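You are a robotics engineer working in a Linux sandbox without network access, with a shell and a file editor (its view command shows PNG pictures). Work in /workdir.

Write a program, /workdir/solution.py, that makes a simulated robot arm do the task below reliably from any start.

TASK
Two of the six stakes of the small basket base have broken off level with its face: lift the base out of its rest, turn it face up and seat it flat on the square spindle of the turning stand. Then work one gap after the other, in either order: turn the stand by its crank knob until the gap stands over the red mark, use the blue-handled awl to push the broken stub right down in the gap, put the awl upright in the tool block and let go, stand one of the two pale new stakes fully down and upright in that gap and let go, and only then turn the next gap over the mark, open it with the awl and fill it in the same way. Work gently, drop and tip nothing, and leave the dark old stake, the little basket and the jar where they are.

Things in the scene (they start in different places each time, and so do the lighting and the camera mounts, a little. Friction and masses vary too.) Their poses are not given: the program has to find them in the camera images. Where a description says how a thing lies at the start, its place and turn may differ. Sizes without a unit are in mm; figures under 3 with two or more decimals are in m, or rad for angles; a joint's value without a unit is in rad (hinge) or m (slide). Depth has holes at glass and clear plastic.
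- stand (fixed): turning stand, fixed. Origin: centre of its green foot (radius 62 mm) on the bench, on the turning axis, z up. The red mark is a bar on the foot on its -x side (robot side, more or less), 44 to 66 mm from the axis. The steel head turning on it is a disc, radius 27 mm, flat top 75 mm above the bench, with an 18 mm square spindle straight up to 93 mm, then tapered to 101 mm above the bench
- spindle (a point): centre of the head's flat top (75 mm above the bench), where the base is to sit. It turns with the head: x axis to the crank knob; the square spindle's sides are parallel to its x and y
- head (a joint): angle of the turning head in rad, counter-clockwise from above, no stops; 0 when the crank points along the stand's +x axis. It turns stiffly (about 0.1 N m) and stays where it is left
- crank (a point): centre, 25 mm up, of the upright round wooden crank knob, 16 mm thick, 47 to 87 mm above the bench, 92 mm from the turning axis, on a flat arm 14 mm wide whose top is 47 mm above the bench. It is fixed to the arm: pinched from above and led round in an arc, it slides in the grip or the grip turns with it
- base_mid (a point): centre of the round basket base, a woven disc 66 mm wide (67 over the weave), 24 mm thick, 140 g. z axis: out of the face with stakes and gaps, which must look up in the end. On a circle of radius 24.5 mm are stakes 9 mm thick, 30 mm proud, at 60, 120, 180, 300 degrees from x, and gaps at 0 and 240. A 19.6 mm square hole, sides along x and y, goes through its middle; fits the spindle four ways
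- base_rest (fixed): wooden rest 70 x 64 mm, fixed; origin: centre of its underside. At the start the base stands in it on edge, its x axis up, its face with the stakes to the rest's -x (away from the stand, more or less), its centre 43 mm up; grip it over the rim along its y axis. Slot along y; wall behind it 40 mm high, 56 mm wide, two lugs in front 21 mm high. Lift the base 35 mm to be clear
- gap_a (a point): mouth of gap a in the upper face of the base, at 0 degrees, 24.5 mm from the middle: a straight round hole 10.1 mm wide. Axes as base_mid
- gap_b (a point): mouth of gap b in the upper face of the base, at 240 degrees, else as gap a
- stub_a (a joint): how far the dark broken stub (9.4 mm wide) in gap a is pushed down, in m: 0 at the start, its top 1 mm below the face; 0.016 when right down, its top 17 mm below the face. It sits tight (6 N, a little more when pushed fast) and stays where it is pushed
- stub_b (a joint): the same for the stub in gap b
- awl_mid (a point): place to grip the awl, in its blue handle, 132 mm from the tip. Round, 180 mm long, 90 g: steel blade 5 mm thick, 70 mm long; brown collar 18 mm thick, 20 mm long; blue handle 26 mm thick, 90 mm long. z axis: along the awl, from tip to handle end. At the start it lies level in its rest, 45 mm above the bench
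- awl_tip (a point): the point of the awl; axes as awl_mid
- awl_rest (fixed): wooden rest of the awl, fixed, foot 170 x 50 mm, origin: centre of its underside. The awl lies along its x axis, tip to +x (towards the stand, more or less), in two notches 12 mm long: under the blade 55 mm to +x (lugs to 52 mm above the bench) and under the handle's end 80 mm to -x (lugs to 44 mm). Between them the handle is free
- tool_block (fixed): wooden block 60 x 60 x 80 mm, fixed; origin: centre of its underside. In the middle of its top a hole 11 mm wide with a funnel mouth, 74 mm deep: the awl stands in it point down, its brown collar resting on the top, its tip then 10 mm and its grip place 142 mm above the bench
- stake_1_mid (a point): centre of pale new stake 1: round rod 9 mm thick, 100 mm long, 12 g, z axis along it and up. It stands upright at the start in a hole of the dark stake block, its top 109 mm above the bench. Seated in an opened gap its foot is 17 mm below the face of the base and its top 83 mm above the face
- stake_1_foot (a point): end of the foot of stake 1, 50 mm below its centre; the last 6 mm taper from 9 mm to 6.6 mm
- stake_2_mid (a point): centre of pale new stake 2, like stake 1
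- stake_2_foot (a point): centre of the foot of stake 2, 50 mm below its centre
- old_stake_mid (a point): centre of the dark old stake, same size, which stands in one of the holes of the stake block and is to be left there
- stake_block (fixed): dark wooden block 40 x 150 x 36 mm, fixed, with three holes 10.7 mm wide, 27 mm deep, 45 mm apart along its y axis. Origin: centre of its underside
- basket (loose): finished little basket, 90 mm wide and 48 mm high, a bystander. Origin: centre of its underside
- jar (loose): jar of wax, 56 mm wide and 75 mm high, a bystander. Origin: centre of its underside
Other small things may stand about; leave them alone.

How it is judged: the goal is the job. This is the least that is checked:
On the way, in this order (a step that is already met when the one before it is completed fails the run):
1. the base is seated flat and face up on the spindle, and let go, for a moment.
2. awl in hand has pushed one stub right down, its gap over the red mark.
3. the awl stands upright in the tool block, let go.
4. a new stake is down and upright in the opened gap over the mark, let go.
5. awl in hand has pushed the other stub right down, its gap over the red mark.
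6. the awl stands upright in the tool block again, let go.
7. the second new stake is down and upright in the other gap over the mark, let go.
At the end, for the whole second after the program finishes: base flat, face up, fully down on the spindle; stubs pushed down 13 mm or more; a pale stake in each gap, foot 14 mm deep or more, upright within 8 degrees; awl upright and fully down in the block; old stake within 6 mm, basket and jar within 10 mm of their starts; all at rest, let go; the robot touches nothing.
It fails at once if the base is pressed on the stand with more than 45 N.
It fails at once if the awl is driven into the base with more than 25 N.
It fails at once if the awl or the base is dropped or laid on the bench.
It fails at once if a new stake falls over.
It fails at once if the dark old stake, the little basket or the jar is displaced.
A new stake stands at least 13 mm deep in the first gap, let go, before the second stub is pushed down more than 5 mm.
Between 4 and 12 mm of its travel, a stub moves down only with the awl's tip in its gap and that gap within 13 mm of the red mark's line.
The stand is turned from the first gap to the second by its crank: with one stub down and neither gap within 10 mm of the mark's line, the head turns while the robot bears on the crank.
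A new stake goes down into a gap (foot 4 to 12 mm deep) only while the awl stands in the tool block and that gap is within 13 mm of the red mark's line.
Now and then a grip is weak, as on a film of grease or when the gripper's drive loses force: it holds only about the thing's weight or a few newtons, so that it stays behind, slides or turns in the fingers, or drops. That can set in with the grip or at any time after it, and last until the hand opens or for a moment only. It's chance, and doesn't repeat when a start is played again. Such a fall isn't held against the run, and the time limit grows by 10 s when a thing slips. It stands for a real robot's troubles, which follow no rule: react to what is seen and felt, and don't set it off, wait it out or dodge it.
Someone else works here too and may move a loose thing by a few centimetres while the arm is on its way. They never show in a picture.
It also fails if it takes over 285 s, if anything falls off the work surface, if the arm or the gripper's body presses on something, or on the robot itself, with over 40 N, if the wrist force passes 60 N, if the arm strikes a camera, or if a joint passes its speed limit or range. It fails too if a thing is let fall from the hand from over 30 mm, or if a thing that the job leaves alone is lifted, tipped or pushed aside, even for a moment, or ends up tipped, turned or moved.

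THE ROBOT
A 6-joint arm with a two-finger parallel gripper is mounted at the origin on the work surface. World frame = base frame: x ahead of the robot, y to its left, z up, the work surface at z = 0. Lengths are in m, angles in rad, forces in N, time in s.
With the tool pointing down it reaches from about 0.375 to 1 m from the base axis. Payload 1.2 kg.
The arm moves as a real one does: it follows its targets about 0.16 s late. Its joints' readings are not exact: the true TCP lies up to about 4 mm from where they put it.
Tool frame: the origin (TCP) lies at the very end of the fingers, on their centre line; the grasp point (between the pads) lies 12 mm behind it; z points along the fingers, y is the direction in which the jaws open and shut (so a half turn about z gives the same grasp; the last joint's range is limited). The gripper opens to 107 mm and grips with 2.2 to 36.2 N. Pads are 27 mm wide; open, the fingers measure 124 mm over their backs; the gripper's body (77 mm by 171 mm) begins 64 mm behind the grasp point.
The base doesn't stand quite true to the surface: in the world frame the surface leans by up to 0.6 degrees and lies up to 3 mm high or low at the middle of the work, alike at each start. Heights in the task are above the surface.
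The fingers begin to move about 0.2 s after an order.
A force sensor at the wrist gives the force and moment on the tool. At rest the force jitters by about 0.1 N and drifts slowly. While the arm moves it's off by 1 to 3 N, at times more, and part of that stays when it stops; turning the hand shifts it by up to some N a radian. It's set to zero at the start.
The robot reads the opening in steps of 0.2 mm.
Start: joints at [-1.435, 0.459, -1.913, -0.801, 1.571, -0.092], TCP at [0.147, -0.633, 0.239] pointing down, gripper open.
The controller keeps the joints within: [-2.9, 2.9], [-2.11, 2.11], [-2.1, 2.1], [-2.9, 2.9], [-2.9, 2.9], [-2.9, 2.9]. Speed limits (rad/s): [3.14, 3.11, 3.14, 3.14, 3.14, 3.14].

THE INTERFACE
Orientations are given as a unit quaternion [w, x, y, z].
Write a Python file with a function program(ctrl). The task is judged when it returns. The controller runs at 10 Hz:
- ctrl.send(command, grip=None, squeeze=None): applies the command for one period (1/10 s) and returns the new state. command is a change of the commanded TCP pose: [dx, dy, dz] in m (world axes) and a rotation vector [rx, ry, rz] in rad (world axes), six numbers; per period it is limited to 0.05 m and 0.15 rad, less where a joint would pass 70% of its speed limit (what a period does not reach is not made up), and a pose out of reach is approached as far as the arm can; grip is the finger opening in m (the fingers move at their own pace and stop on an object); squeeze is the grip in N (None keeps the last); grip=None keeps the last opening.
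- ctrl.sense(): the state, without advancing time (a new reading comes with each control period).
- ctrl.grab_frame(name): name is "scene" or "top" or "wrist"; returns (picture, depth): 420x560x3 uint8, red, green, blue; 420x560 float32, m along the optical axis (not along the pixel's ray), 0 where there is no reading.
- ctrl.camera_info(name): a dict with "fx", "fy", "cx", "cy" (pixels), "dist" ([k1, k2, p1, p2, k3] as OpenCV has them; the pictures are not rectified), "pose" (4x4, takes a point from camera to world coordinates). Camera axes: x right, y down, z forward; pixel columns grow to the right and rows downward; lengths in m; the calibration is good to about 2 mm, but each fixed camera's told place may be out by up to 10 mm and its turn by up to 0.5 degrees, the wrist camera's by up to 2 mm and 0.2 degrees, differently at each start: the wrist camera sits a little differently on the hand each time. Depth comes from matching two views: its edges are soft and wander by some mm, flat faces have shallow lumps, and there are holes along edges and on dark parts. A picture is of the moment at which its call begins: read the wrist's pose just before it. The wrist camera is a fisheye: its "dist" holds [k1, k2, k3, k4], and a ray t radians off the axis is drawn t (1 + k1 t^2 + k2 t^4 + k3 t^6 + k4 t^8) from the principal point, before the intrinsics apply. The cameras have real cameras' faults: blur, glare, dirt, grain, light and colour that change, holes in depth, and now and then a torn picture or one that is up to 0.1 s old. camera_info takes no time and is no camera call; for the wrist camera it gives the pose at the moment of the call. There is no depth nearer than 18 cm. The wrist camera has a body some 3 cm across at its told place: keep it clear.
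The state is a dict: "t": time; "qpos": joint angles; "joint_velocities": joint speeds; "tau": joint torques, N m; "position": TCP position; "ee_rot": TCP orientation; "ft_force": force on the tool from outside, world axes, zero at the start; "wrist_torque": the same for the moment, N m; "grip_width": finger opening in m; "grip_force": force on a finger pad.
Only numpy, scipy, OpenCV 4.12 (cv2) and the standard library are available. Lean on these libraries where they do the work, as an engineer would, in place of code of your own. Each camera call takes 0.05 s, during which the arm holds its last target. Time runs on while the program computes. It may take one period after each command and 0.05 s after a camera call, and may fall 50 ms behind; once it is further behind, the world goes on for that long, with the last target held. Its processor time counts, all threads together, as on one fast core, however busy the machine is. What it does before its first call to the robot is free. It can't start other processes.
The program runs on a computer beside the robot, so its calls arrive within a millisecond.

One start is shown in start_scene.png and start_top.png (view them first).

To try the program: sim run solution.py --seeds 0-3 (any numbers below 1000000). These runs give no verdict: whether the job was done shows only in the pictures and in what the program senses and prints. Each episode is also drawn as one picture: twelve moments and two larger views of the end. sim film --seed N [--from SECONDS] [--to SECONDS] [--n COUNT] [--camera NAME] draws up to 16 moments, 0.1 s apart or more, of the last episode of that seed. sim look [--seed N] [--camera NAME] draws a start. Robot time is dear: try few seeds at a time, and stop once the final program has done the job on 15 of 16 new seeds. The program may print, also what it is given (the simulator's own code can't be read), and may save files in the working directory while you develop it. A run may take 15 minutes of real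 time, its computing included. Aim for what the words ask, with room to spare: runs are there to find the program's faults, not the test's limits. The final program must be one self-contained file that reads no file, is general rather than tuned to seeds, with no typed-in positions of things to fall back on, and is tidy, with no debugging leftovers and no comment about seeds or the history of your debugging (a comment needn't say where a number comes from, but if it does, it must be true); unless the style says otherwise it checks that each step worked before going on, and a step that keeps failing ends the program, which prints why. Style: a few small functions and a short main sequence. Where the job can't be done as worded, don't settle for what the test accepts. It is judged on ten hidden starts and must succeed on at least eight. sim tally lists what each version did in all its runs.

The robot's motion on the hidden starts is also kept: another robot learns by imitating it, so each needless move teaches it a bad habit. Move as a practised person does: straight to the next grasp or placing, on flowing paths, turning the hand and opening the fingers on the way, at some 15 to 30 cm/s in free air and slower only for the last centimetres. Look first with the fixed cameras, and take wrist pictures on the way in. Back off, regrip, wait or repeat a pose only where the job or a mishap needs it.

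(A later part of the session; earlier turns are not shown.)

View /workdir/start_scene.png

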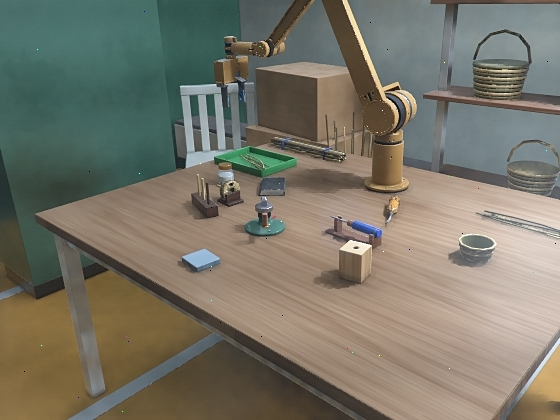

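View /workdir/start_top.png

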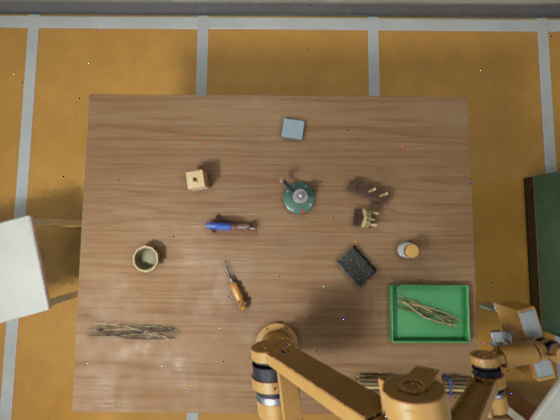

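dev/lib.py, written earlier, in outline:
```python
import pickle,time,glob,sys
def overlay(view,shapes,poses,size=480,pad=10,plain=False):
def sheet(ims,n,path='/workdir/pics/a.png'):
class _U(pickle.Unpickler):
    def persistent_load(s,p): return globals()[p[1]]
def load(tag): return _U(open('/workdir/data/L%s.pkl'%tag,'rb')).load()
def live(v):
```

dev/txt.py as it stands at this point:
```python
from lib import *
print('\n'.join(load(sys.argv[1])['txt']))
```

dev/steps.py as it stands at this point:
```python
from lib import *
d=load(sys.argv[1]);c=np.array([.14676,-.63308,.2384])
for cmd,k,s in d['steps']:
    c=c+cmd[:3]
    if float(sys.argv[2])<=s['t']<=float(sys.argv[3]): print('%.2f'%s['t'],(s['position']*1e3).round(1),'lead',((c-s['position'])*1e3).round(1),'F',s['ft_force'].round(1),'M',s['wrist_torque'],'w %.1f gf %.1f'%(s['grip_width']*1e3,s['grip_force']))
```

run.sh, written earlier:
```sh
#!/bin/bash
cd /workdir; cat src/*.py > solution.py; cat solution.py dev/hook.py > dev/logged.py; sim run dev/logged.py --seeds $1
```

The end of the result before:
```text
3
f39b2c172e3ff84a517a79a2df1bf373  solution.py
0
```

```bash
cd /workdir && sim film --seed 105 --camera top --n 2 --from 0 --to 83.3
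```

```bash
cd /workdir && sim run solution.py --seeds 108-111
```

```text
picture: /workdir/pics/part_2_105.png
```

```text
seed 108: ran (82.31 s, 1.36 s of it while the program computed)
  peaks (forces smoothed over 0.04 s; joint_speed as a share of its limit): {'wrist_N': 14.76, 'joint_speed': 0.42}
  printed:
    Both gaps are filled.
seed 109: ran (83.57 s, 1.22 s of it while the program computed)
  peaks (forces smoothed over 0.04 s; joint_speed as a share of its limit): {'wrist_N': 15.52, 'joint_speed': 0.51}
  printed:
    fill_gap: the new stake slipped out of the fingers
    fill_gap: the new stake slipped out of the fingers
    Both gaps are filled.
seed 110: ran (80.98 s, 1.58 s of it while the program computed)
  peaks (forces smoothed over 0.04 s; joint_speed as a share of its limit): {'wrist_N': 16.32, 'joint_speed': 0.42}
  printed:
    fill_gap: the new stake slipped out of the fingers
    Both gaps are filled.
seed 111: ran (82.06 s, 1.86 s of it while the program computed)
  peaks (forces smoothed over 0.04 s; joint_speed as a share of its limit): {'wrist_N': 15.3, 'joint_speed': 0.51}
  printed:
    open_gap: the awl slipped out of the fingers
    Both gaps are filled.
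seed 108 drawn, picture: /workdir/pics/film_107_108.png
seed 109 drawn, picture: /workdir/pics/film_107_109.png
seed 110 drawn, picture: /workdir/pics/film_107_110.png
seed 111 drawn, picture: /workdir/pics/film_107_111.png
4 run
```

View /workdir/pics/part_2_105.png

View /workdir/pics/film_107_109.png

View /workdir/pics/film_107_111.png

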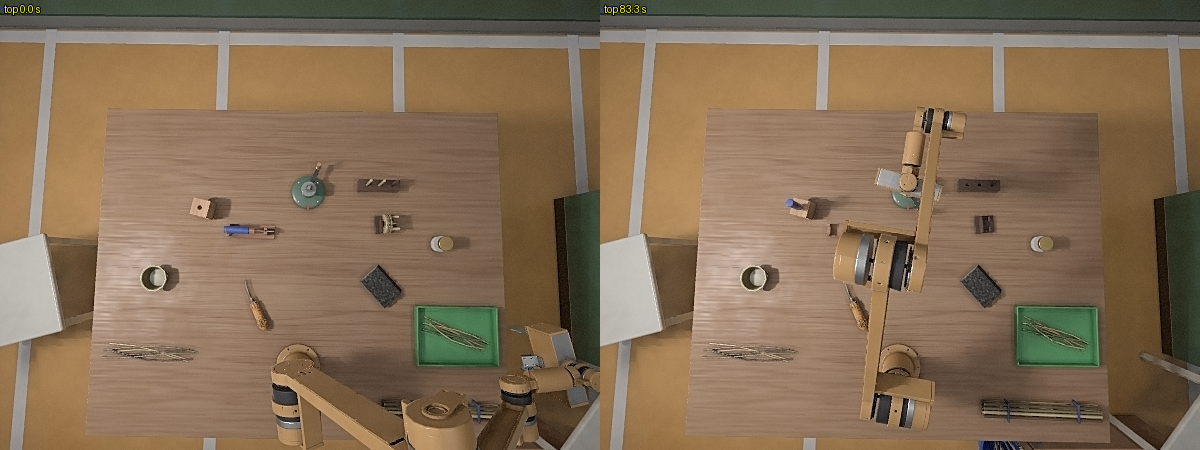

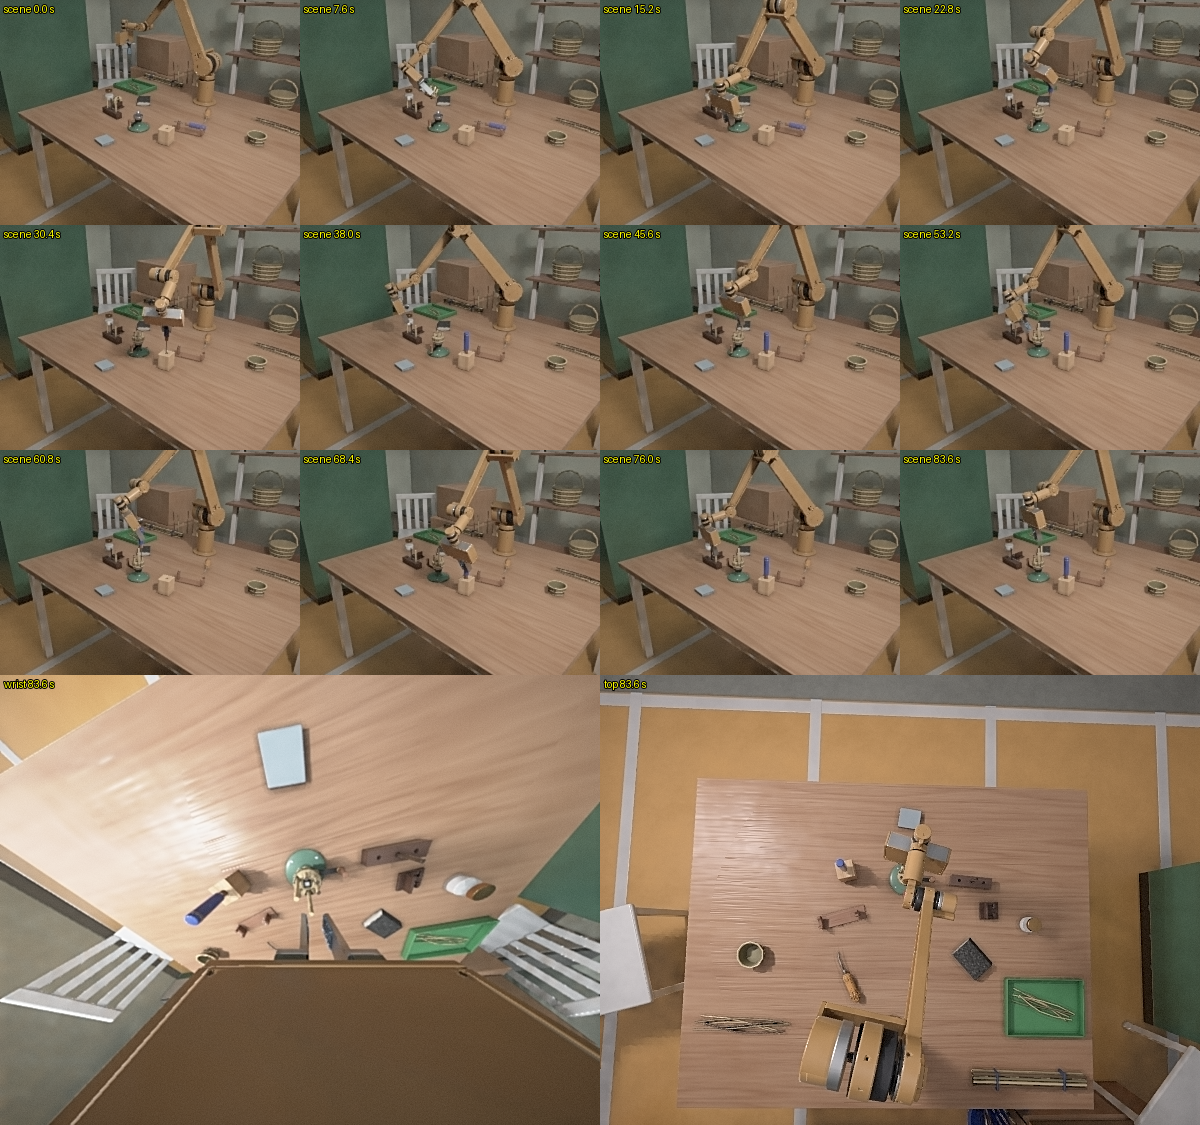

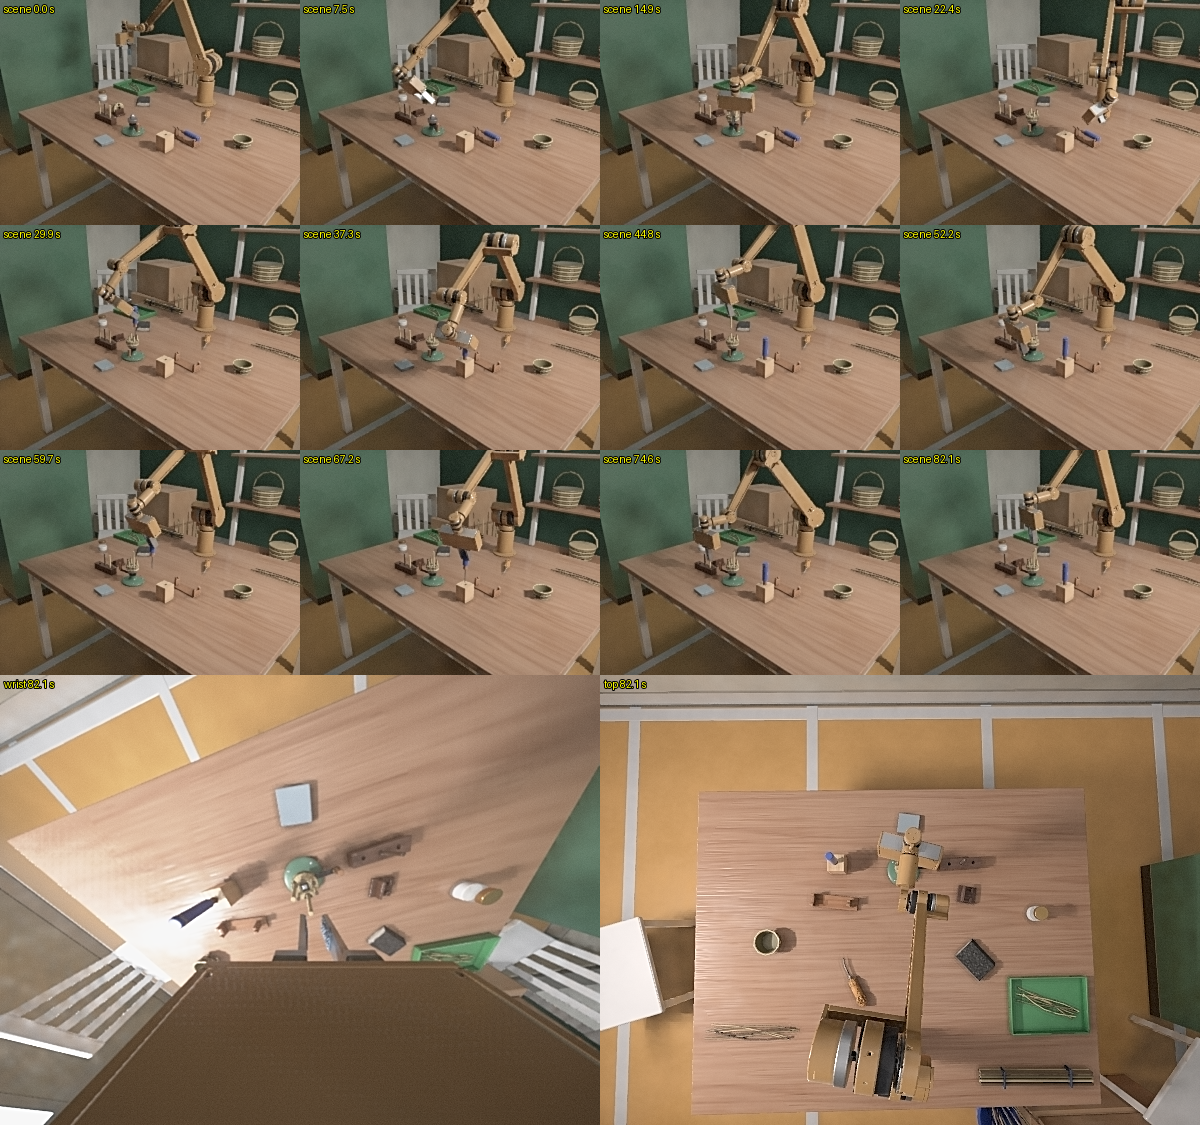

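```bash
cd /workdir && sim run solution.py --seeds 112-115
```

```bash
cd /workdir && sim film --seed 109 --from 35.5 --to 42 --n 16 --camera wrist
```

```text
seed 112: ran (80.54 s, 1.49 s of it while the program computed)
  peaks (forces smoothed over 0.04 s; joint_speed as a share of its limit): {'wrist_N': 22.84, 'joint_speed': 0.49}
  printed:
    Both gaps are filled.
seed 113: ran (78.19 s, 1.24 s of it while the program computed)
  peaks (forces smoothed over 0.04 s; joint_speed as a share of its limit): {'wrist_N': 19.8, 'joint_speed': 0.48}
  printed:
    Both gaps are filled.
seed 114: ran (76.48 s, 1.32 s of it while the program computed)
  peaks (forces smoothed over 0.04 s; joint_speed as a share of its limit): {'wrist_N': 16.14, 'joint_speed': 0.52}
  printed:
    Both gaps are filled.
seed 115: ran (81.1 s, 1.65 s of it while the program computed)
  peaks (forces smoothed over 0.04 s; joint_speed as a share of its limit): {'wrist_N': 18.66, 'joint_speed': 0.47}
  printed:
    Both gaps are filled.
seed 112 drawn, picture: /workdir/pics/film_111_112.png
seed 113 drawn, picture: /workdir/pics/film_111_113.png
seed 114 drawn, picture: /workdir/pics/film_111_114.png
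seed 115 drawn, picture: /workdir/pics/film_111_115.png
4 run
```

```text
picture: /workdir/pics/part_3_109.png
```

View /workdir/pics/part_3_109.png

View /workdir/pics/film_111_112.png

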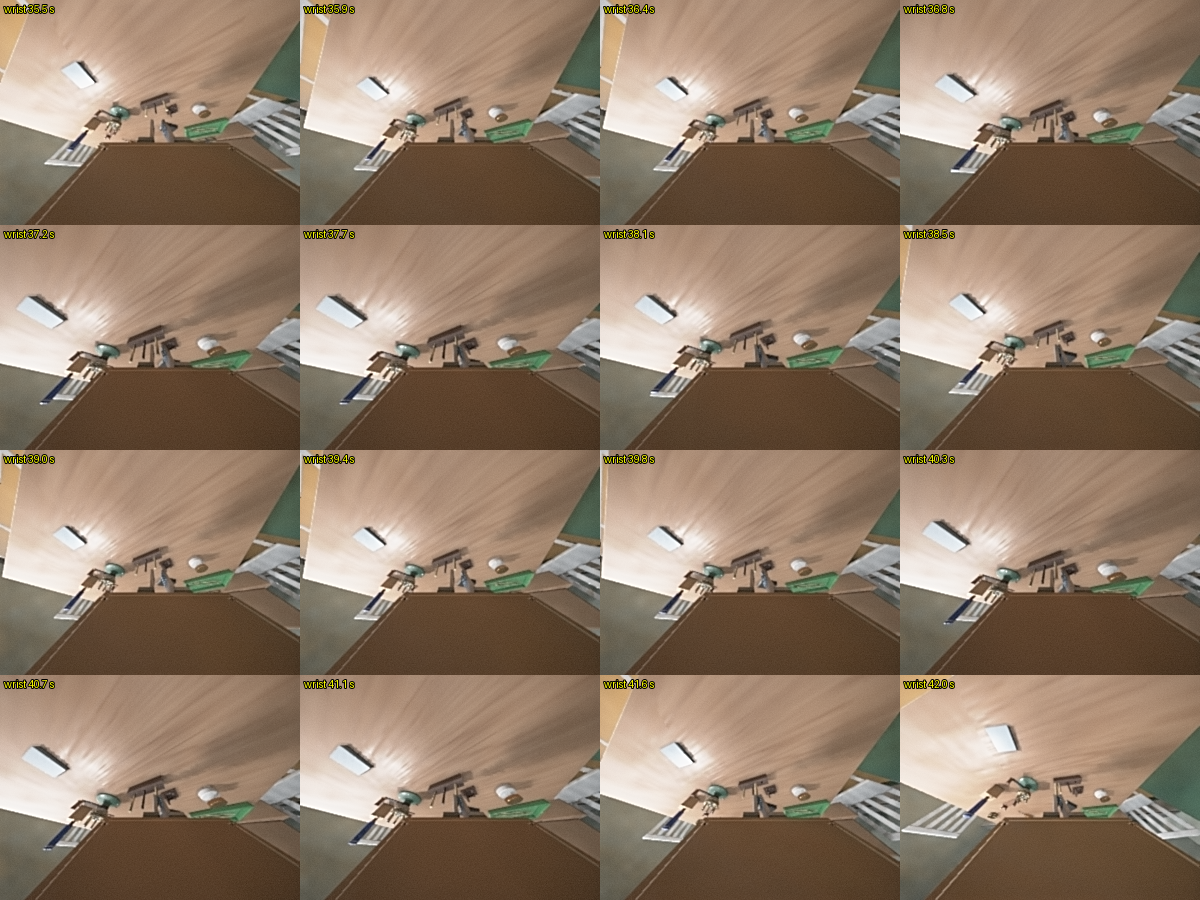

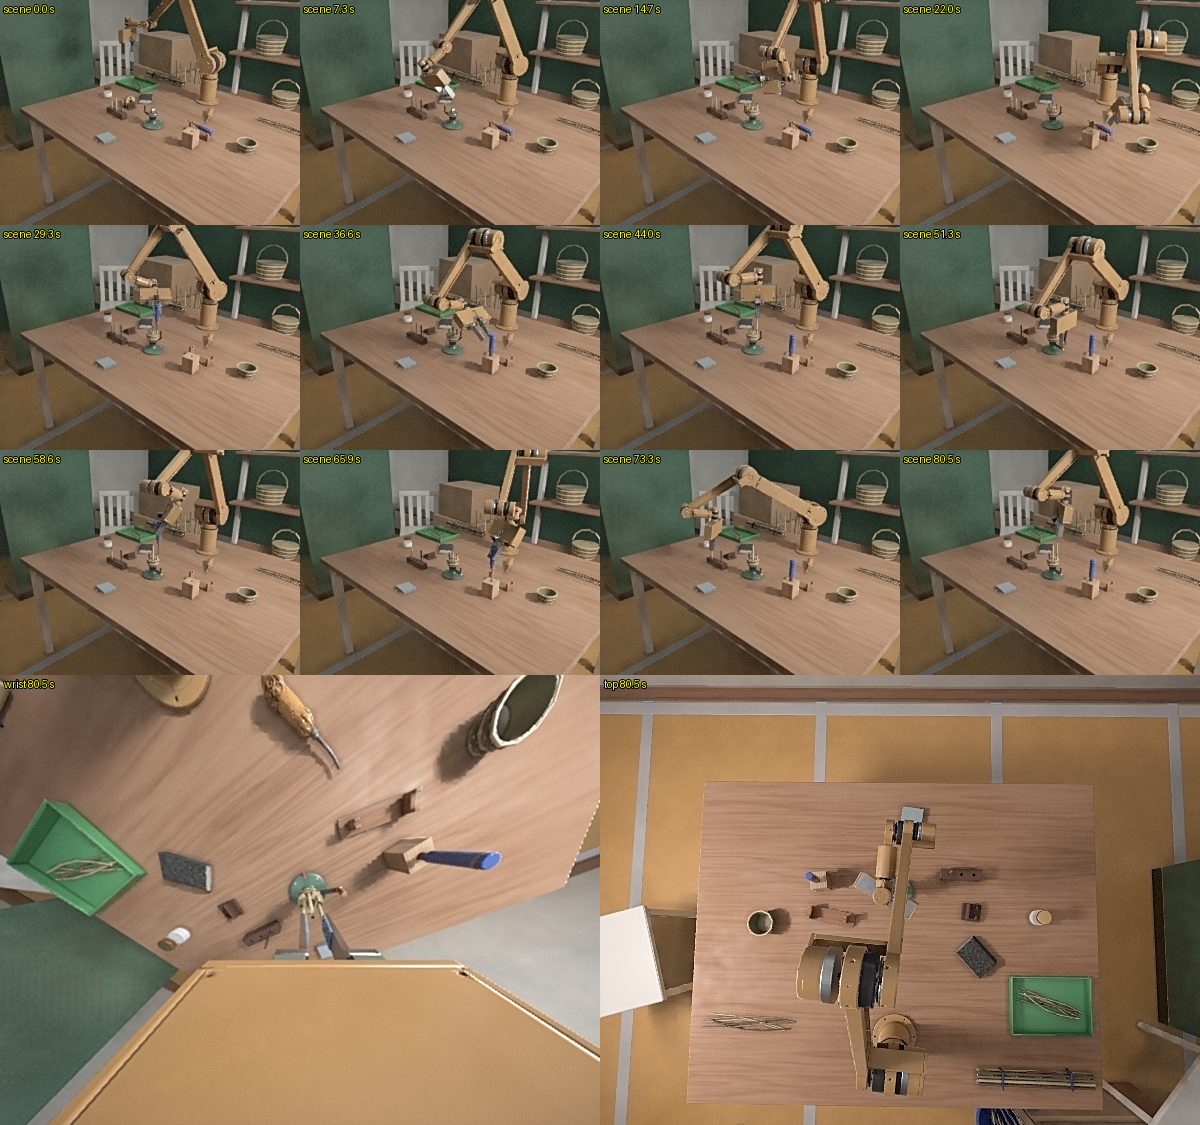

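```bash
cd /workdir && dev/run.sh 112; md5sum solution.py; cd dev; export OMP_NUM_THREADS=1; cat > t_peak.py <<'E'
from lib import *
for f in sorted(glob.glob('/workdir/data/L[0-9]*.pkl'),key=__import__('os').path.getmtime)[-int(sys.argv[1]):]:
    S=load(f[-10:-4])['steps']; F=np.array([np.linalg.norm(s['ft_force']) for _,_,s in S]); line=f[-10:-4]
    for i in range(len(F)):
        if F[i]>11 and F[i]==F[max(i-10,0):i+10].max(): line+=' | t%.1f %.0fN w%.0f'%(S[i][2]['t'],F[i],S[i][2]['grip_width']*1e3)
    print(line)
E
python t_peak.py 20
```

```text
seed 112: ran (81.43 s, 1.52 s of it while the program computed)
  peaks (forces smoothed over 0.04 s; joint_speed as a share of its limit): {'wrist_N': 20.16, 'joint_speed': 0.49}
  printed:
    79.9 Both gaps are filled.
    base:25.9/25.8(5,21N) [held x28] awl:17.7/0.6(1,16N) awl:69.0/68.9(3,12N) stake:16.8/16.7(1,9N) awl:19.0/1.9(1,17N) awl:69.9/69.9(1,9N) stake:22.9/22.8(1,16N) moved:1(h50),42(h41),2(h84),4(h88)
    LOG 823443 weak 0
seed 112 drawn, picture: /workdir/pics/film_112_112.png
1 run
f39b2c172e3ff84a517a79a2df1bf373  solution.py
224507 | t10.8 14N w66 | t26.3 13N w26 | t56.6 13N w25
056923 | t11.3 21N w66 | t31.1 15N w26 | t36.8 11N w26 | t64.1 16N w25 | t80.2 13N w8
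682869 | t10.2 19N w66 | t29.7 15N w26 | t59.5 15N w25 | t64.6 12N w25 | t74.5 11N w26 | t83.8 13N w26
877125 | t13.2 15N w66 | t14.7 18N w66 | t30.0 14N w26 | t46.3 12N w8 | t51.0 20N w8 | t89.9 15N w25
436655 | t12.8 16N w65 | t28.2 15N w26 | t33.5 11N w26 | t46.0 12N w8 | t61.0 14N w25 | t76.7 12N w8
173386 | t10.7 15N w66 | t11.8 12N w66 | t25.8 13N w26 | t31.5 16N w25 | t47.2 12N w8 | t62.5 14N w25
405936 | t13.2 14N w66 | t29.2 16N w26 | t34.9 12N w26 | t46.5 14N w24 | t68.8 18N w25 | t74.5 11N w25 | t85.4 12N w8
983200 | t11.2 12N w66 | t27.0 14N w26 | t47.3 14N w24 | t84.5 13N w25 | t90.2 11N w25
490118 | t12.3 15N w66 | t29.2 16N w26 | t35.1 13N w26 | t44.4 12N w8 | t61.1 16N w25 | t66.9 12N w25
655346 | t11.6 17N w66 | t27.6 15N w26 | t42.7 11N w8 | t58.9 15N w25
747571 | t11.4 14N w66 | t21.9 16N w26 | t27.6 12N w26 | t42.2 11N w16 | t53.5 14N w25 | t59.3 11N w25
117446 | t11.5 14N w66 | t30.1 13N w26 | t73.4 15N w25
942579 | t11.9 22N w66 | t28.2 16N w26 | t62.4 14N w25 | t68.0 13N w25 | t77.9 12N w8
370498 | t11.5 15N w66 | t29.0 14N w26 | t62.5 13N w25
258853 | t12.1 14N w66 | t27.6 15N w26 | t45.0 15N w8 | t51.3 12N w8 | t68.4 15N w25 | t84.6 13N w8
701771 | t11.9 23N w66 | t28.2 16N w26 | t62.2 17N w25 | t68.0 12N w25
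278906 | t11.8 13N w66 | t27.7 13N w26 | t65.2 15N w25
453566 | t11.0 17N w66 | t28.4 13N w26 | t63.9 15N w25
823443 | t11.0 20N w66 | t29.4 15N w26 | t35.5 12N w26 | t61.6 16N w25 | t78.7 16N w8
```

```bash
cd /workdir/dev; export OMP_NUM_THREADS=1; python txt.py 823443 | tail -22; python steps.py 823443 76.5 79.5
```

```text
35.5 press awl:69.0/68.9(3,12N)
38.8   see_stake_in_rack [-6.87 -2.17 -0.05 11.49 -3.74 -3.02] [0.5  0.89 0.69 0.89]
42.4   see_held [ 0.03  0.22  0.14 -0.36 -1.8   0.01] [0.75 0.54 0.46]
42.4   see_held [ 0.15 -1.01 -0.17  0.23 -0.68 -0.07] [0.66 0.34 0.32]
42.4   see_stand [ -0.32  -0.38  -0.12  21.17   0.03  -0.17 -23.43] [0.66 0.82 0.  ]
45.7 press stake:16.8/16.7(1,9N)
47.9   see_stand [ 0.62  0.38 -0.03 -2.07 -0.01 -0.02 10.55] [0.55 0.76 0.  ]
54.3   see_awl_in_block [ 0.89 -2.05 -0.04 15.    0.78 -0.65 -0.4   2.42] [0.69 0.   0.84 0.64]
58.0   see_held [-0.05  0.22  0.01  2.51  0.13 -0.05] [0.75 0.71 0.55]
58.0   see_held [ -0.23   0.13 -17.27  76.22  -0.03   0.08] [0.75 0.67 0.68]
58.0   see_stand [-0.91 -1.5   0.17 -4.29 -0.06  0.    8.17] [0.57 0.77 0.  ]
61.6 press awl:19.0/1.9(1,17N)
64.0   see_held [-0.02 -0.09  0.03  2.22 -0.22  0.12] [0.95 0.77 0.56]
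64.0   see_held [ -0.12  -0.19 -16.84  78.25  -0.18   0.29] [0.95 0.74 0.66]
64.0   see_block [ -0.9    0.65   0.06 -27.17] [0.76 0.  ]
67.5 press awl:69.9/69.9(1,9N)
71.4   see_stake_in_rack [-0.21 -0.36 -0.07  9.69 -4.32 -3.37] [0.5  0.81 0.69]
75.1   see_held [ 0.06 -0.03  0.77 -0.93 -0.41  0.08] [0.7  0.87 0.9 ]
75.1   see_held [ 0.11 -0.02  0.75 -0.89 -0.4   0.3 ] [0.7  0.87 0.9 ]
75.1   see_stand [-0.02  1.16 -0.02  6.74 -0.2   0.03  3.45] [0.64 0.73 0.  ]
78.6 press stake:22.9/22.8(1,16N)
79.9 Both gaps are filled.
76.52 [505.1   0.7 180. ] lead [-0.3  0.4 -8.3] F [-0.7 -0.4  0.1] M [ 0.06  0.1  -0.01] w 7.8 gf 12.0
76.62 [504.8   0.8 174.5] lead [-0.1  0.3 -5.5] F [ 0.1 -0.1 -0.7] M [0.05 0.09 0.01] w 7.8 gf 12.0
76.72 [504.7   0.8 170.7] lead [ 0.   0.3 -3.3] F [ 0.4 -0.1 -0.3] M [0.05 0.09 0.  ] w 7.8 gf 12.0
76.82 [504.7   0.9 168.5] lead [-0.   0.2 -2.3] F [-0.1 -0.  -0.1] M [ 0.06  0.09 -0.  ] w 7.8 gf 12.0
76.92 [504.8   1.  167.1] lead [-0.1  0.2 -2.1] F [ 0.2 -0.  -0.1] M [0.05 0.08 0.  ] w 7.8 gf 12.0
77.02 [504.8   1.  165.9] lead [-0.1  0.2 -2.1] F [ 0.1 -0.3 -0. ] M [ 0.05  0.09 -0.02] w 7.8 gf 12.0
77.12 [504.8   1.  164.6] lead [-0.1  0.1 -2. ] F [-0.1 -0.1  0.3] M [ 0.05  0.09 -0.  ] w 7.8 gf 12.0
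77.22 [504.8   1.  163.3] lead [-0.1  0.1 -2. ] F [-0.2  0.3  0.1] M [ 0.05  0.09 -0.01] w 7.8 gf 12.0
77.32 [504.7   1.  162.1] lead [-0.   0.1 -2. ] F [-0.3  0.1 -0.4] M [ 0.05  0.1  -0.  ] w 7.8 gf 12.0
77.42 [504.7   1.  160.8] lead [-0.1  0.2 -2.6] F [ 0.1 -0.2  0.3] M [ 0.05  0.09 -0.01] w 7.8 gf 12.0
77.52 [504.7   1.  159.1] lead [-0.1  0.2 -3.5] F [ 0.  -0.  -0.1] M [0.05 0.1  0.  ] w 7.8 gf 12.0
77.62 [504.7   1.  156.9] lead [-0.1  0.2 -4.3] F [-0.1 -0.2 -0.1] M [ 0.05  0.09 -0.03] w 7.8 gf 12.0
77.72 [504.6   1.1 154.1] lead [-0.   0.2 -3.4] F [-0.  -0.1 -0.4] M [ 0.05  0.08 -0.01] w 7.8 gf 12.0
77.82 [504.6   1.1 151.8] lead [ 0.   0.1 -2.3] F [-0.4 -0.1 -0.4] M [ 0.05  0.1  -0.01] w 7.8 gf 12.0
77.92 [504.6   1.1 150.2] lead [ 0.   0.1 -1.9] F [-0.4 -0.2  0.3] M [ 0.05  0.09 -0.  ] w 7.8 gf 12.0
78.02 [504.6   1.1 149.1] lead [ 0.   0.1 -2. ] F [-0.4 -0.5  1.2] M [ 0.02  0.07 -0.01] w 7.8 gf 12.0
78.12 [504.6   1.1 148. ] lead [-0.1  0.2 -2.1] F [ 0.  -0.4  1.2] M [ 0.02  0.09 -0.01] w 7.8 gf 12.0
78.22 [504.6   1.1 146.7] lead [-0.1  0.2 -2.4] F [-0.2 -0.5  1.4] M [0.02 0.07 0.01] w 7.8 gf 12.0
78.32 [504.6   1.1 145.3] lead [-0.1  0.2 -2.5] F [-0.5  0.   1.6] M [ 0.04  0.06 -0.01] w 7.8 gf 12.0
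78.42 [504.6   1.1 143.7] lead [-0.   0.2 -2.5] F [-0.2 -0.3  1. ] M [ 0.03  0.06 -0.01] w 7.8 gf 12.0
78.52 [504.4   1.1 143.1] lead [ 0.1  0.2 -3. ] F [-0.1 -0.3 12.8] M [-0.08 -0.22  0.  ] w 7.8 gf 12.0
78.62 [504.4   1.1 143. ] lead [ 0.1  0.2 -2.2] F [ 0.3 -0.2 15.8] M [-0.11 -0.28  0.01] w 7.8 gf 12.0
78.72 [504.4   1.1 142.9] lead [-0.  0.  0.] F [ 0.1 -0.1 15.9] M [-0.11 -0.29 -0.01] w 7.8 gf 12.0
78.82 [504.3   1.1 143.1] lead [ 0.1 -0.  -0.1] F [ 0.3 -0.1 11.3] M [-0.05 -0.22 -0.  ] w 7.8 gf 12.0
78.92 [504.6   1.1 142.5] lead [-0.2 -0.   0.4] F [-0.2  0.  -0.3] M [ 0.06  0.09 -0.01] w 19.5 gf 0.0
79.02 [504.5   1.1 142.6] lead [-0.  -0.   0.4] F [ 0.2 -0.2 -0.4] M [ 0.05  0.1  -0.01] w 23.4 gf 0.0
79.12 [504.2   1.2 142.7] lead [-0.1  0.1  2.9] F [-0.1 -0.1 -0.2] M [ 0.05  0.09 -0.  ] w 24.0 gf 0.0
79.22 [503.6   1.2 143.8] lead [-0.   0.3  7.2] F [ 0.1 -0.2 -0.6] M [ 0.05  0.1  -0.01] w 24.0 gf 0.0
79.32 [503.3   1.3 148.1] lead [-0.5  0.8 11.1] F [-0.1  0.2 -1.4] M [ 0.04  0.1  -0.01] w 24.0 gf 0.0
79.42 [502.8   1.6 155.4] lead [-1.2  1.1 14.5] F [-0.8 -0.6 -0.3] M [ 0.05  0.08 -0.01] w 24.0 gf 0.0
```

```bash
cd /workdir && md5sum solution.py && sim run solution.py --seeds 116-119
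```

```text
f39b2c172e3ff84a517a79a2df1bf373  solution.py
seed 116: ran (79.74 s, 1.19 s of it while the program computed)
  peaks (forces smoothed over 0.04 s; joint_speed as a share of its limit): {'wrist_N': 16.45, 'joint_speed': 0.52}
  printed:
    Both gaps are filled.
seed 117: ran (81.33 s, 1.48 s of it while the program computed)
  peaks (forces smoothed over 0.04 s; joint_speed as a share of its limit): {'wrist_N': 15.36, 'joint_speed': 0.48}
  printed:
    Both gaps are filled.
seed 118: ran (80.08 s, 1.23 s of it while the program computed)
  peaks (forces smoothed over 0.04 s; joint_speed as a share of its limit): {'wrist_N': 16.72, 'joint_speed': 0.44}
  printed:
    Both gaps are filled.
seed 119: ran (77.48 s, 1.53 s of it while the program computed)
  peaks (forces smoothed over 0.04 s; joint_speed as a share of its limit): {'wrist_N': 15.77, 'joint_speed': 0.41}
  printed:
    Both gaps are filled.
seed 116 drawn, picture: /workdir/pics/film_116_116.png
seed 117 drawn, picture: /workdir/pics/film_116_117.png
seed 118 drawn, picture: /workdir/pics/film_116_118.png
seed 119 drawn, picture: /workdir/pics/film_116_119.png
4 run
```

```bash
cd /workdir && sim run solution.py --seeds 120-123; sim tally | tail -30
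```

```text
seed 120: ran (79.33 s, 1.38 s of it while the program computed)
  peaks (forces smoothed over 0.04 s; joint_speed as a share of its limit): {'wrist_N': 22.52, 'joint_speed': 0.51}
  printed:
    Both gaps are filled.
seed 121: ran (80.39 s, 1.14 s of it while the program computed)
  peaks (forces smoothed over 0.04 s; joint_speed as a share of its limit): {'wrist_N': 14.8, 'joint_speed': 0.45}
  printed:
    Both gaps are filled.
seed 122: ran (80.74 s, 1.09 s of it while the program computed)
  peaks (forces smoothed over 0.04 s; joint_speed as a share of its limit): {'wrist_N': 13.64, 'joint_speed': 0.53}
  printed:
    Both gaps are filled.
seed 123: ran (78.07 s, 1.22 s of it while the program computed)
  peaks (forces smoothed over 0.04 s; joint_speed as a share of its limit): {'wrist_N': 15.98, 'joint_speed': 0.42}
  printed:
    Both gaps are filled.
seed 120 drawn, picture: /workdir/pics/film_120_120.png
seed 121 drawn, picture: /workdir/pics/film_120_121.png
seed 122 drawn, picture: /workdir/pics/film_120_122.png
seed 123 drawn, picture: /workdir/pics/film_120_123.png
4 run
versions 1-12: 70 runs
version 13, dev/logged.py: 3 runs, on seeds 9-11; peak wrist force 17 N, highest fall 95 mm, largest shift of a thing to be left alone 0 mm
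version 14, dev/logged.py: 3 runs, on seeds 9-11; peak wrist force 18 N, highest fall 57 mm, largest shift of a thing to be left alone 0 mm
version 15, dev/logged.py: 2 runs, on seeds 9-10; peak wrist force 17 N, highest fall 95 mm, largest shift of a thing to be left alone 0 mm
version 16, dev/logged.py: 4 runs, on seeds 13-16; peak wrist force 18 N, highest fall 0 mm, largest shift of a thing to be left alone 0 mm
version 17, dev/logged.py: 2 runs, on seeds 13-14; peak wrist force 18 N, highest fall 40 mm, largest shift of a thing to be left alone 0 mm
version 18, dev/logged.py: 1 runs, on seeds 13; peak wrist force 14 N, highest fall 0 mm, largest shift of a thing to be left alone 0 mm
version 19, dev/logged.py: 5 runs, on seeds 17,20,24,32,35; peak wrist force 21 N, highest fall 0 mm, largest shift of a thing to be left alone 8 mm
version 20, dev/logged.py: 3 runs, on seeds 17,24,32; peak wrist force 23 N, highest fall 0 mm, largest shift of a thing to be left alone 8 mm
version 21, solution.py: 8 runs, on seeds 100-107; peak wrist force 17 N, highest fall 0 mm, largest shift of a thing to be left alone 0 mm
version 22, dev/logged.py: 1 runs, on seeds 105; peak wrist force 20 N, highest fall 0 mm, largest shift of a thing to be left alone 0 mm
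version 23, dev/logged.py: 2 runs, on seeds 105,112; peak wrist force 20 N, highest fall 0 mm, largest shift of a thing to be left alone 0 mm
version 24, solution.py as it stands: 16 runs, on seeds 108-123; peak wrist force 23 N, highest fall 0 mm, largest shift of a thing to be left alone 0 mm
```

```bash
cd /workdir && sim tally --help 2>&1 | head -20; ls -lt data/L*.pkl | head -12; ls -t pics | grep -E "_(17|24|32)\.png"; cat src/10_survey.py
```

```text
usage: sim tally [-h] [program]

positional arguments:
  program

options:
  -h, --help  show this help message and exit
-rw-r--r-- 1 agent agent 32110076 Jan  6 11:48 data/L823443.pkl
-rw-r--r-- 1 agent agent 32120120 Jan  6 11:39 data/L453566.pkl
-rw-r--r-- 1 agent agent 34453137 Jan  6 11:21 data/L278906.pkl
-rw-r--r-- 1 agent agent 30996236 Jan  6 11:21 data/L701771.pkl
-rw-r--r-- 1 agent agent 34685921 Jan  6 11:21 data/L258853.pkl
-rw-r--r-- 1 agent agent 30980852 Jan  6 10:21 data/L370498.pkl
-rw-r--r-- 1 agent agent 32585341 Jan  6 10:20 data/L942579.pkl
-rw-r--r-- 1 agent agent 40457703 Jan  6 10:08 data/L117446.pkl
-rw-r--r-- 1 agent agent 29188888 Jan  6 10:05 data/L747571.pkl
-rw-r--r-- 1 agent agent 30956378 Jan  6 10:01 data/L655346.pkl
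-rw-r--r-- 1 agent agent 30969560 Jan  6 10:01 data/L490118.pkl
-rw-r--r-- 1 agent agent 33846013 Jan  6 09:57 data/Lk05936.pkl
film_93_32.png
film_93_24.png
film_93_17.png
film_90_32.png
film_90_24.png
film_90_17.png

# ---------------------------------------------------------------- first look, with the top camera

CELL, MAP_ORIGIN, MAP_SHAPE = 3 * MM, np.array([0.2, -0.66]), (240, 440)


def rays(info, pixels):
    """Camera-frame rays (z = 1) through pixels."""
    K = np.array([[info["fx"], 0, info["cx"]], [0, info["fy"], info["cy"]], [0, 0, 1]])
    lens = cv2.fisheye if len(info["dist"]) == 4 else cv2
    flat = lens.undistortPoints(pixels.reshape(-1, 1, 2).astype(np.float32), K, info["dist"])[:, 0]
    return np.c_[flat, np.ones(len(flat))]


def steady_frame(ctrl, camera):
    """Camera data, picture and depth: the median of three frames, which rids them of tears and grain."""
    first = ctrl.grab_frame(camera)
    info = ctrl.camera_info(camera)
    frames = zip(first, ctrl.grab_frame(camera), ctrl.grab_frame(camera))
    picture, depth = (np.maximum(np.minimum(a, b), np.minimum(np.maximum(a, b), c)) for a, b, c in frames)
    return info, picture.astype(np.float32), depth


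def bench_maps(ctrl):
    """Height above the bench and colour, seen from straight above on a grid of CELL."""
    info, picture, depth = steady_frame(ctrl, "top")
    v, u = np.nonzero((depth > 0) & (depth < info["pose"][2, 3] + 0.1))
    points = apply(info["pose"], rays(info, np.c_[u, v]) * depth[v, u, None])
    cells = np.floor((points[:, :2] - MAP_ORIGIN) / CELL).astype(int)
    keep = ((cells >= 0) & (cells < MAP_SHAPE)).all(1) & (abs(points[:, 2]) < 0.15)
    points, cells, colours = points[keep], cells[keep], picture[v[keep], u[keep]]
    terms = np.c_[points[:, :2], np.ones(len(points))]
    height = points[:, 2] - np.median(points[:, 2])
    for band in (0.02, 0.01, 0.006):
        flat = np.flatnonzero(abs(height) < band)[::7]
        height = points[:, 2] - terms @ np.linalg.lstsq(terms[flat], points[flat, 2], rcond=None)[0]
    order = np.argsort(height)
    maps = np.zeros(MAP_SHAPE + (5,), np.float32)
    maps[tuple(cells[order].T)] = np.c_[height, colours, np.ones(len(height))][order]
    for size in (3, 7):
        around = cv2.blur(maps, (size, size))
        maps = np.where(maps[..., 4:] > 0.5, maps, around / np.maximum(around[..., 4:], 1e-3))
    return maps[..., 0].copy(), maps[..., 1:4].copy()


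def relief(name, x, y):
    """Height of a thing over its own x, y (mm), and the patch of bench to compare."""
    def slab(x0, x1, half, top=1, y=y):
        return ((x > x0) & (x < x1) & (abs(y) < half)) * top

    def disc(x0, y0, radius, top=1):
        return (np.hypot(x - x0, y - y0) < radius) * top

    if name == "head":
        parts = [disc(0, 0, 62, 12), disc(0, 0, 29, 75), slab(-9, 9, 9, 98), slab(0, 100, 8, 47), disc(92, 0, 9, 87)]
        patch = disc(0, 0, 70) | slab(0, 110, 20)
    elif name == "base":
        parts = [slab(-35, 35, 32, 8), slab(-13, 13, 34, 43 + np.sqrt(np.maximum(34 ** 2 - y ** 2, 0))),
                 slab(12, 22, 28, 40), slab(-42, -12, 5, 58, abs(y) - 21), slab(-42, -12, 5, 22)]
        patch = slab(-54, 42, 46)
    elif name == "awl":
        parts = [slab(-42, 128, 25, 6), slab(-48, 42, 14, 55), slab(42, 62, 10, 52), slab(62, 132, 3, 47),
                 slab(91, 103, 12, 50), slab(-44, -32, 19, 44)]
        patch = slab(-60, 140, 34)
    elif name == "rack":
        parts = [slab(-21, 21, 76, 36)] + [disc(0, k, 6, 95) for k in (-45, 0, 45)]
        patch = slab(-34, 34, 88)
    else:
        parts, patch = [slab(-32, 32, 32, 80)], slab(-46, 46, 46)
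    return np.max(parts, 0) * MM, patch


def templates(name, reach, period):
    steps = np.arange(-reach, reach + 1) * CELL / MM
    x, y = np.meshgrid(steps, steps, indexing="ij")
    for angle in np.arange(0, period, 3) * DEG:
        c, s = np.cos(angle), np.sin(angle)
        height, patch = relief(name, c * x + s * y, c * y - s * x)
        yield angle, cv2.GaussianBlur(height.astype(np.float32), (0, 0), 1.2), patch.astype(np.float32)


TEMPLATES = {name: list(templates(name, reach, period)) for name, reach, period in
             (("head", 38, 360), ("awl", 48, 360), ("rack", 32, 180), ("base", 24, 360), ("block", 22, 90))}


def best_match(height, choices, step=1, extra=0.0):
    """(misfit, top left cell, index) of the template that fits the height map best."""
    found = []
    for index, (_, shape, patch) in choices:
        shape, patch = shape[::step, ::step], patch[::step, ::step]
        misfit = cv2.matchTemplate(height[::step, ::step], shape, cv2.TM_SQDIFF, mask=patch)
        least, _, (j, i), _ = cv2.minMaxLoc(misfit / (shape ** 2 * patch).sum() + extra)
        found.append((least, (i * step, j * step), index))
    return min(found)


def find_on_map(name, height, colour):
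    """Pose of a thing on the bench; its patch is wiped from the height map."""
    choices = list(enumerate(TEMPLATES[name]))
    size = len(choices[0][1][1])
    extra = 0.0
    if name == "block":  # unlike the jar, it has a dark hole in its top
        grey = colour.mean(2)
        dip = cv2.erode(cv2.blur(grey, (2, 2)), np.ones((5, 5))) / (cv2.blur(grey, (13, 13)) + 1)
        extra = 0.3 * np.clip(dip, 0.6, 1)[::2, ::2][size // 4:-(size // 4), size // 4:-(size // 4)]
    _, (i, j), index = best_match(height, choices[::5], 2, extra)
    i, j = max(i - 3, 0), max(j - 3, 0)
    near = [choices[k % len(choices)] for k in range(index - 5, index + 6)]
    misfit, (di, dj), index = best_match(height[i:i + size + 6, j:j + size + 6], near)
    if misfit > 0.35:
        raise Failure(f"the top camera does not show the {name}")
    angle, _, patch = TEMPLATES[name][index]
    height[i + di:i + di + size, j + dj:j + dj + size] *= 1 - patch
    return shift(*MAP_ORIGIN + (np.array([i + di, j + dj]) + size / 2) * CELL) @ turn(2, angle)


def other_things(height):
    """Posts (x, y, radius, top) round whatever still stands on the height map."""
    standing = cv2.morphologyEx((height > 0.016).astype(np.uint8), cv2.MORPH_OPEN, np.ones((4, 4)))
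    count, labels = cv2.connectedComponents(standing)
    posts = []
    for label in range(1, count):
        cells = np.argwhere(labels == label)
        centre, radius = cv2.minEnclosingCircle(cells.astype(np.float32))
        top = np.percentile(height[tuple(cells.T)], 95)
        leeway = 15 * MM if top > 0.036 else 5 * MM  # the taller things are loose and may be moved
        posts.append([*MAP_ORIGIN + (np.array(centre) + 0.5) * CELL, radius * CELL + leeway, top + 8 * MM])
    return posts


def colour_at(colour, T, points):
    """Mean map colour at each of some points (mm) in the frame T."""
    cells = ((apply(T, np.asarray(points) * MM)[..., :2] - MAP_ORIGIN) / CELL - 0.5).astype(np.float32)
    return cv2.remap(colour, cells[..., 1], cells[..., 0], cv2.INTER_LINEAR)


def mark_direction(colour, head):
    """Direction of the red mark from the stand's axis."""
    angles = np.arange(0, 360, 2) * DEG
    ring = colour_at(colour, shift(*place(head)), apply(turn(2, angles), np.outer([49, 54, 58], [1, 0, 0])))
    redness = ((ring[..., 0] - ring[..., 1]) / (ring.sum(-1) + 1)).mean(1)
    redness = 2 * redness - np.roll(redness, 6) - np.roll(redness, -6)
    redness[(np.cos(angles) > 0) | (np.cos(angles - heading(head)) > 0.94)] = -1  # the far side, and the crank
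    return angles[redness.argmax()]


def pale_slots(colour, rack):
    """Where along the stake block the two pale stakes stand."""
    holes = [-45, 0, 45]
    patches = [np.c_[tuple(grid(np.arange(-9, 10, 3), y + np.arange(-15, 16, 3), [0]))] for y in holes]
    paleness = np.sort(colour_at(colour, rack, patches)[..., :2].sum(-1), 1)[:, -8:].mean(1)
    return [holes[k] * MM for k in np.argsort(paleness)[1:]]


def survey(ctrl):
    """Rough poses of all things, the red mark's direction, the pale stakes' holes, the bystanders."""
    height, colour = bench_maps(ctrl)
    poses = {name: find_on_map(name, height, colour) for name in TEMPLATES}
    return poses, mark_direction(colour, poses["head"]), pale_slots(colour, poses["rack"]), other_things(height)
```

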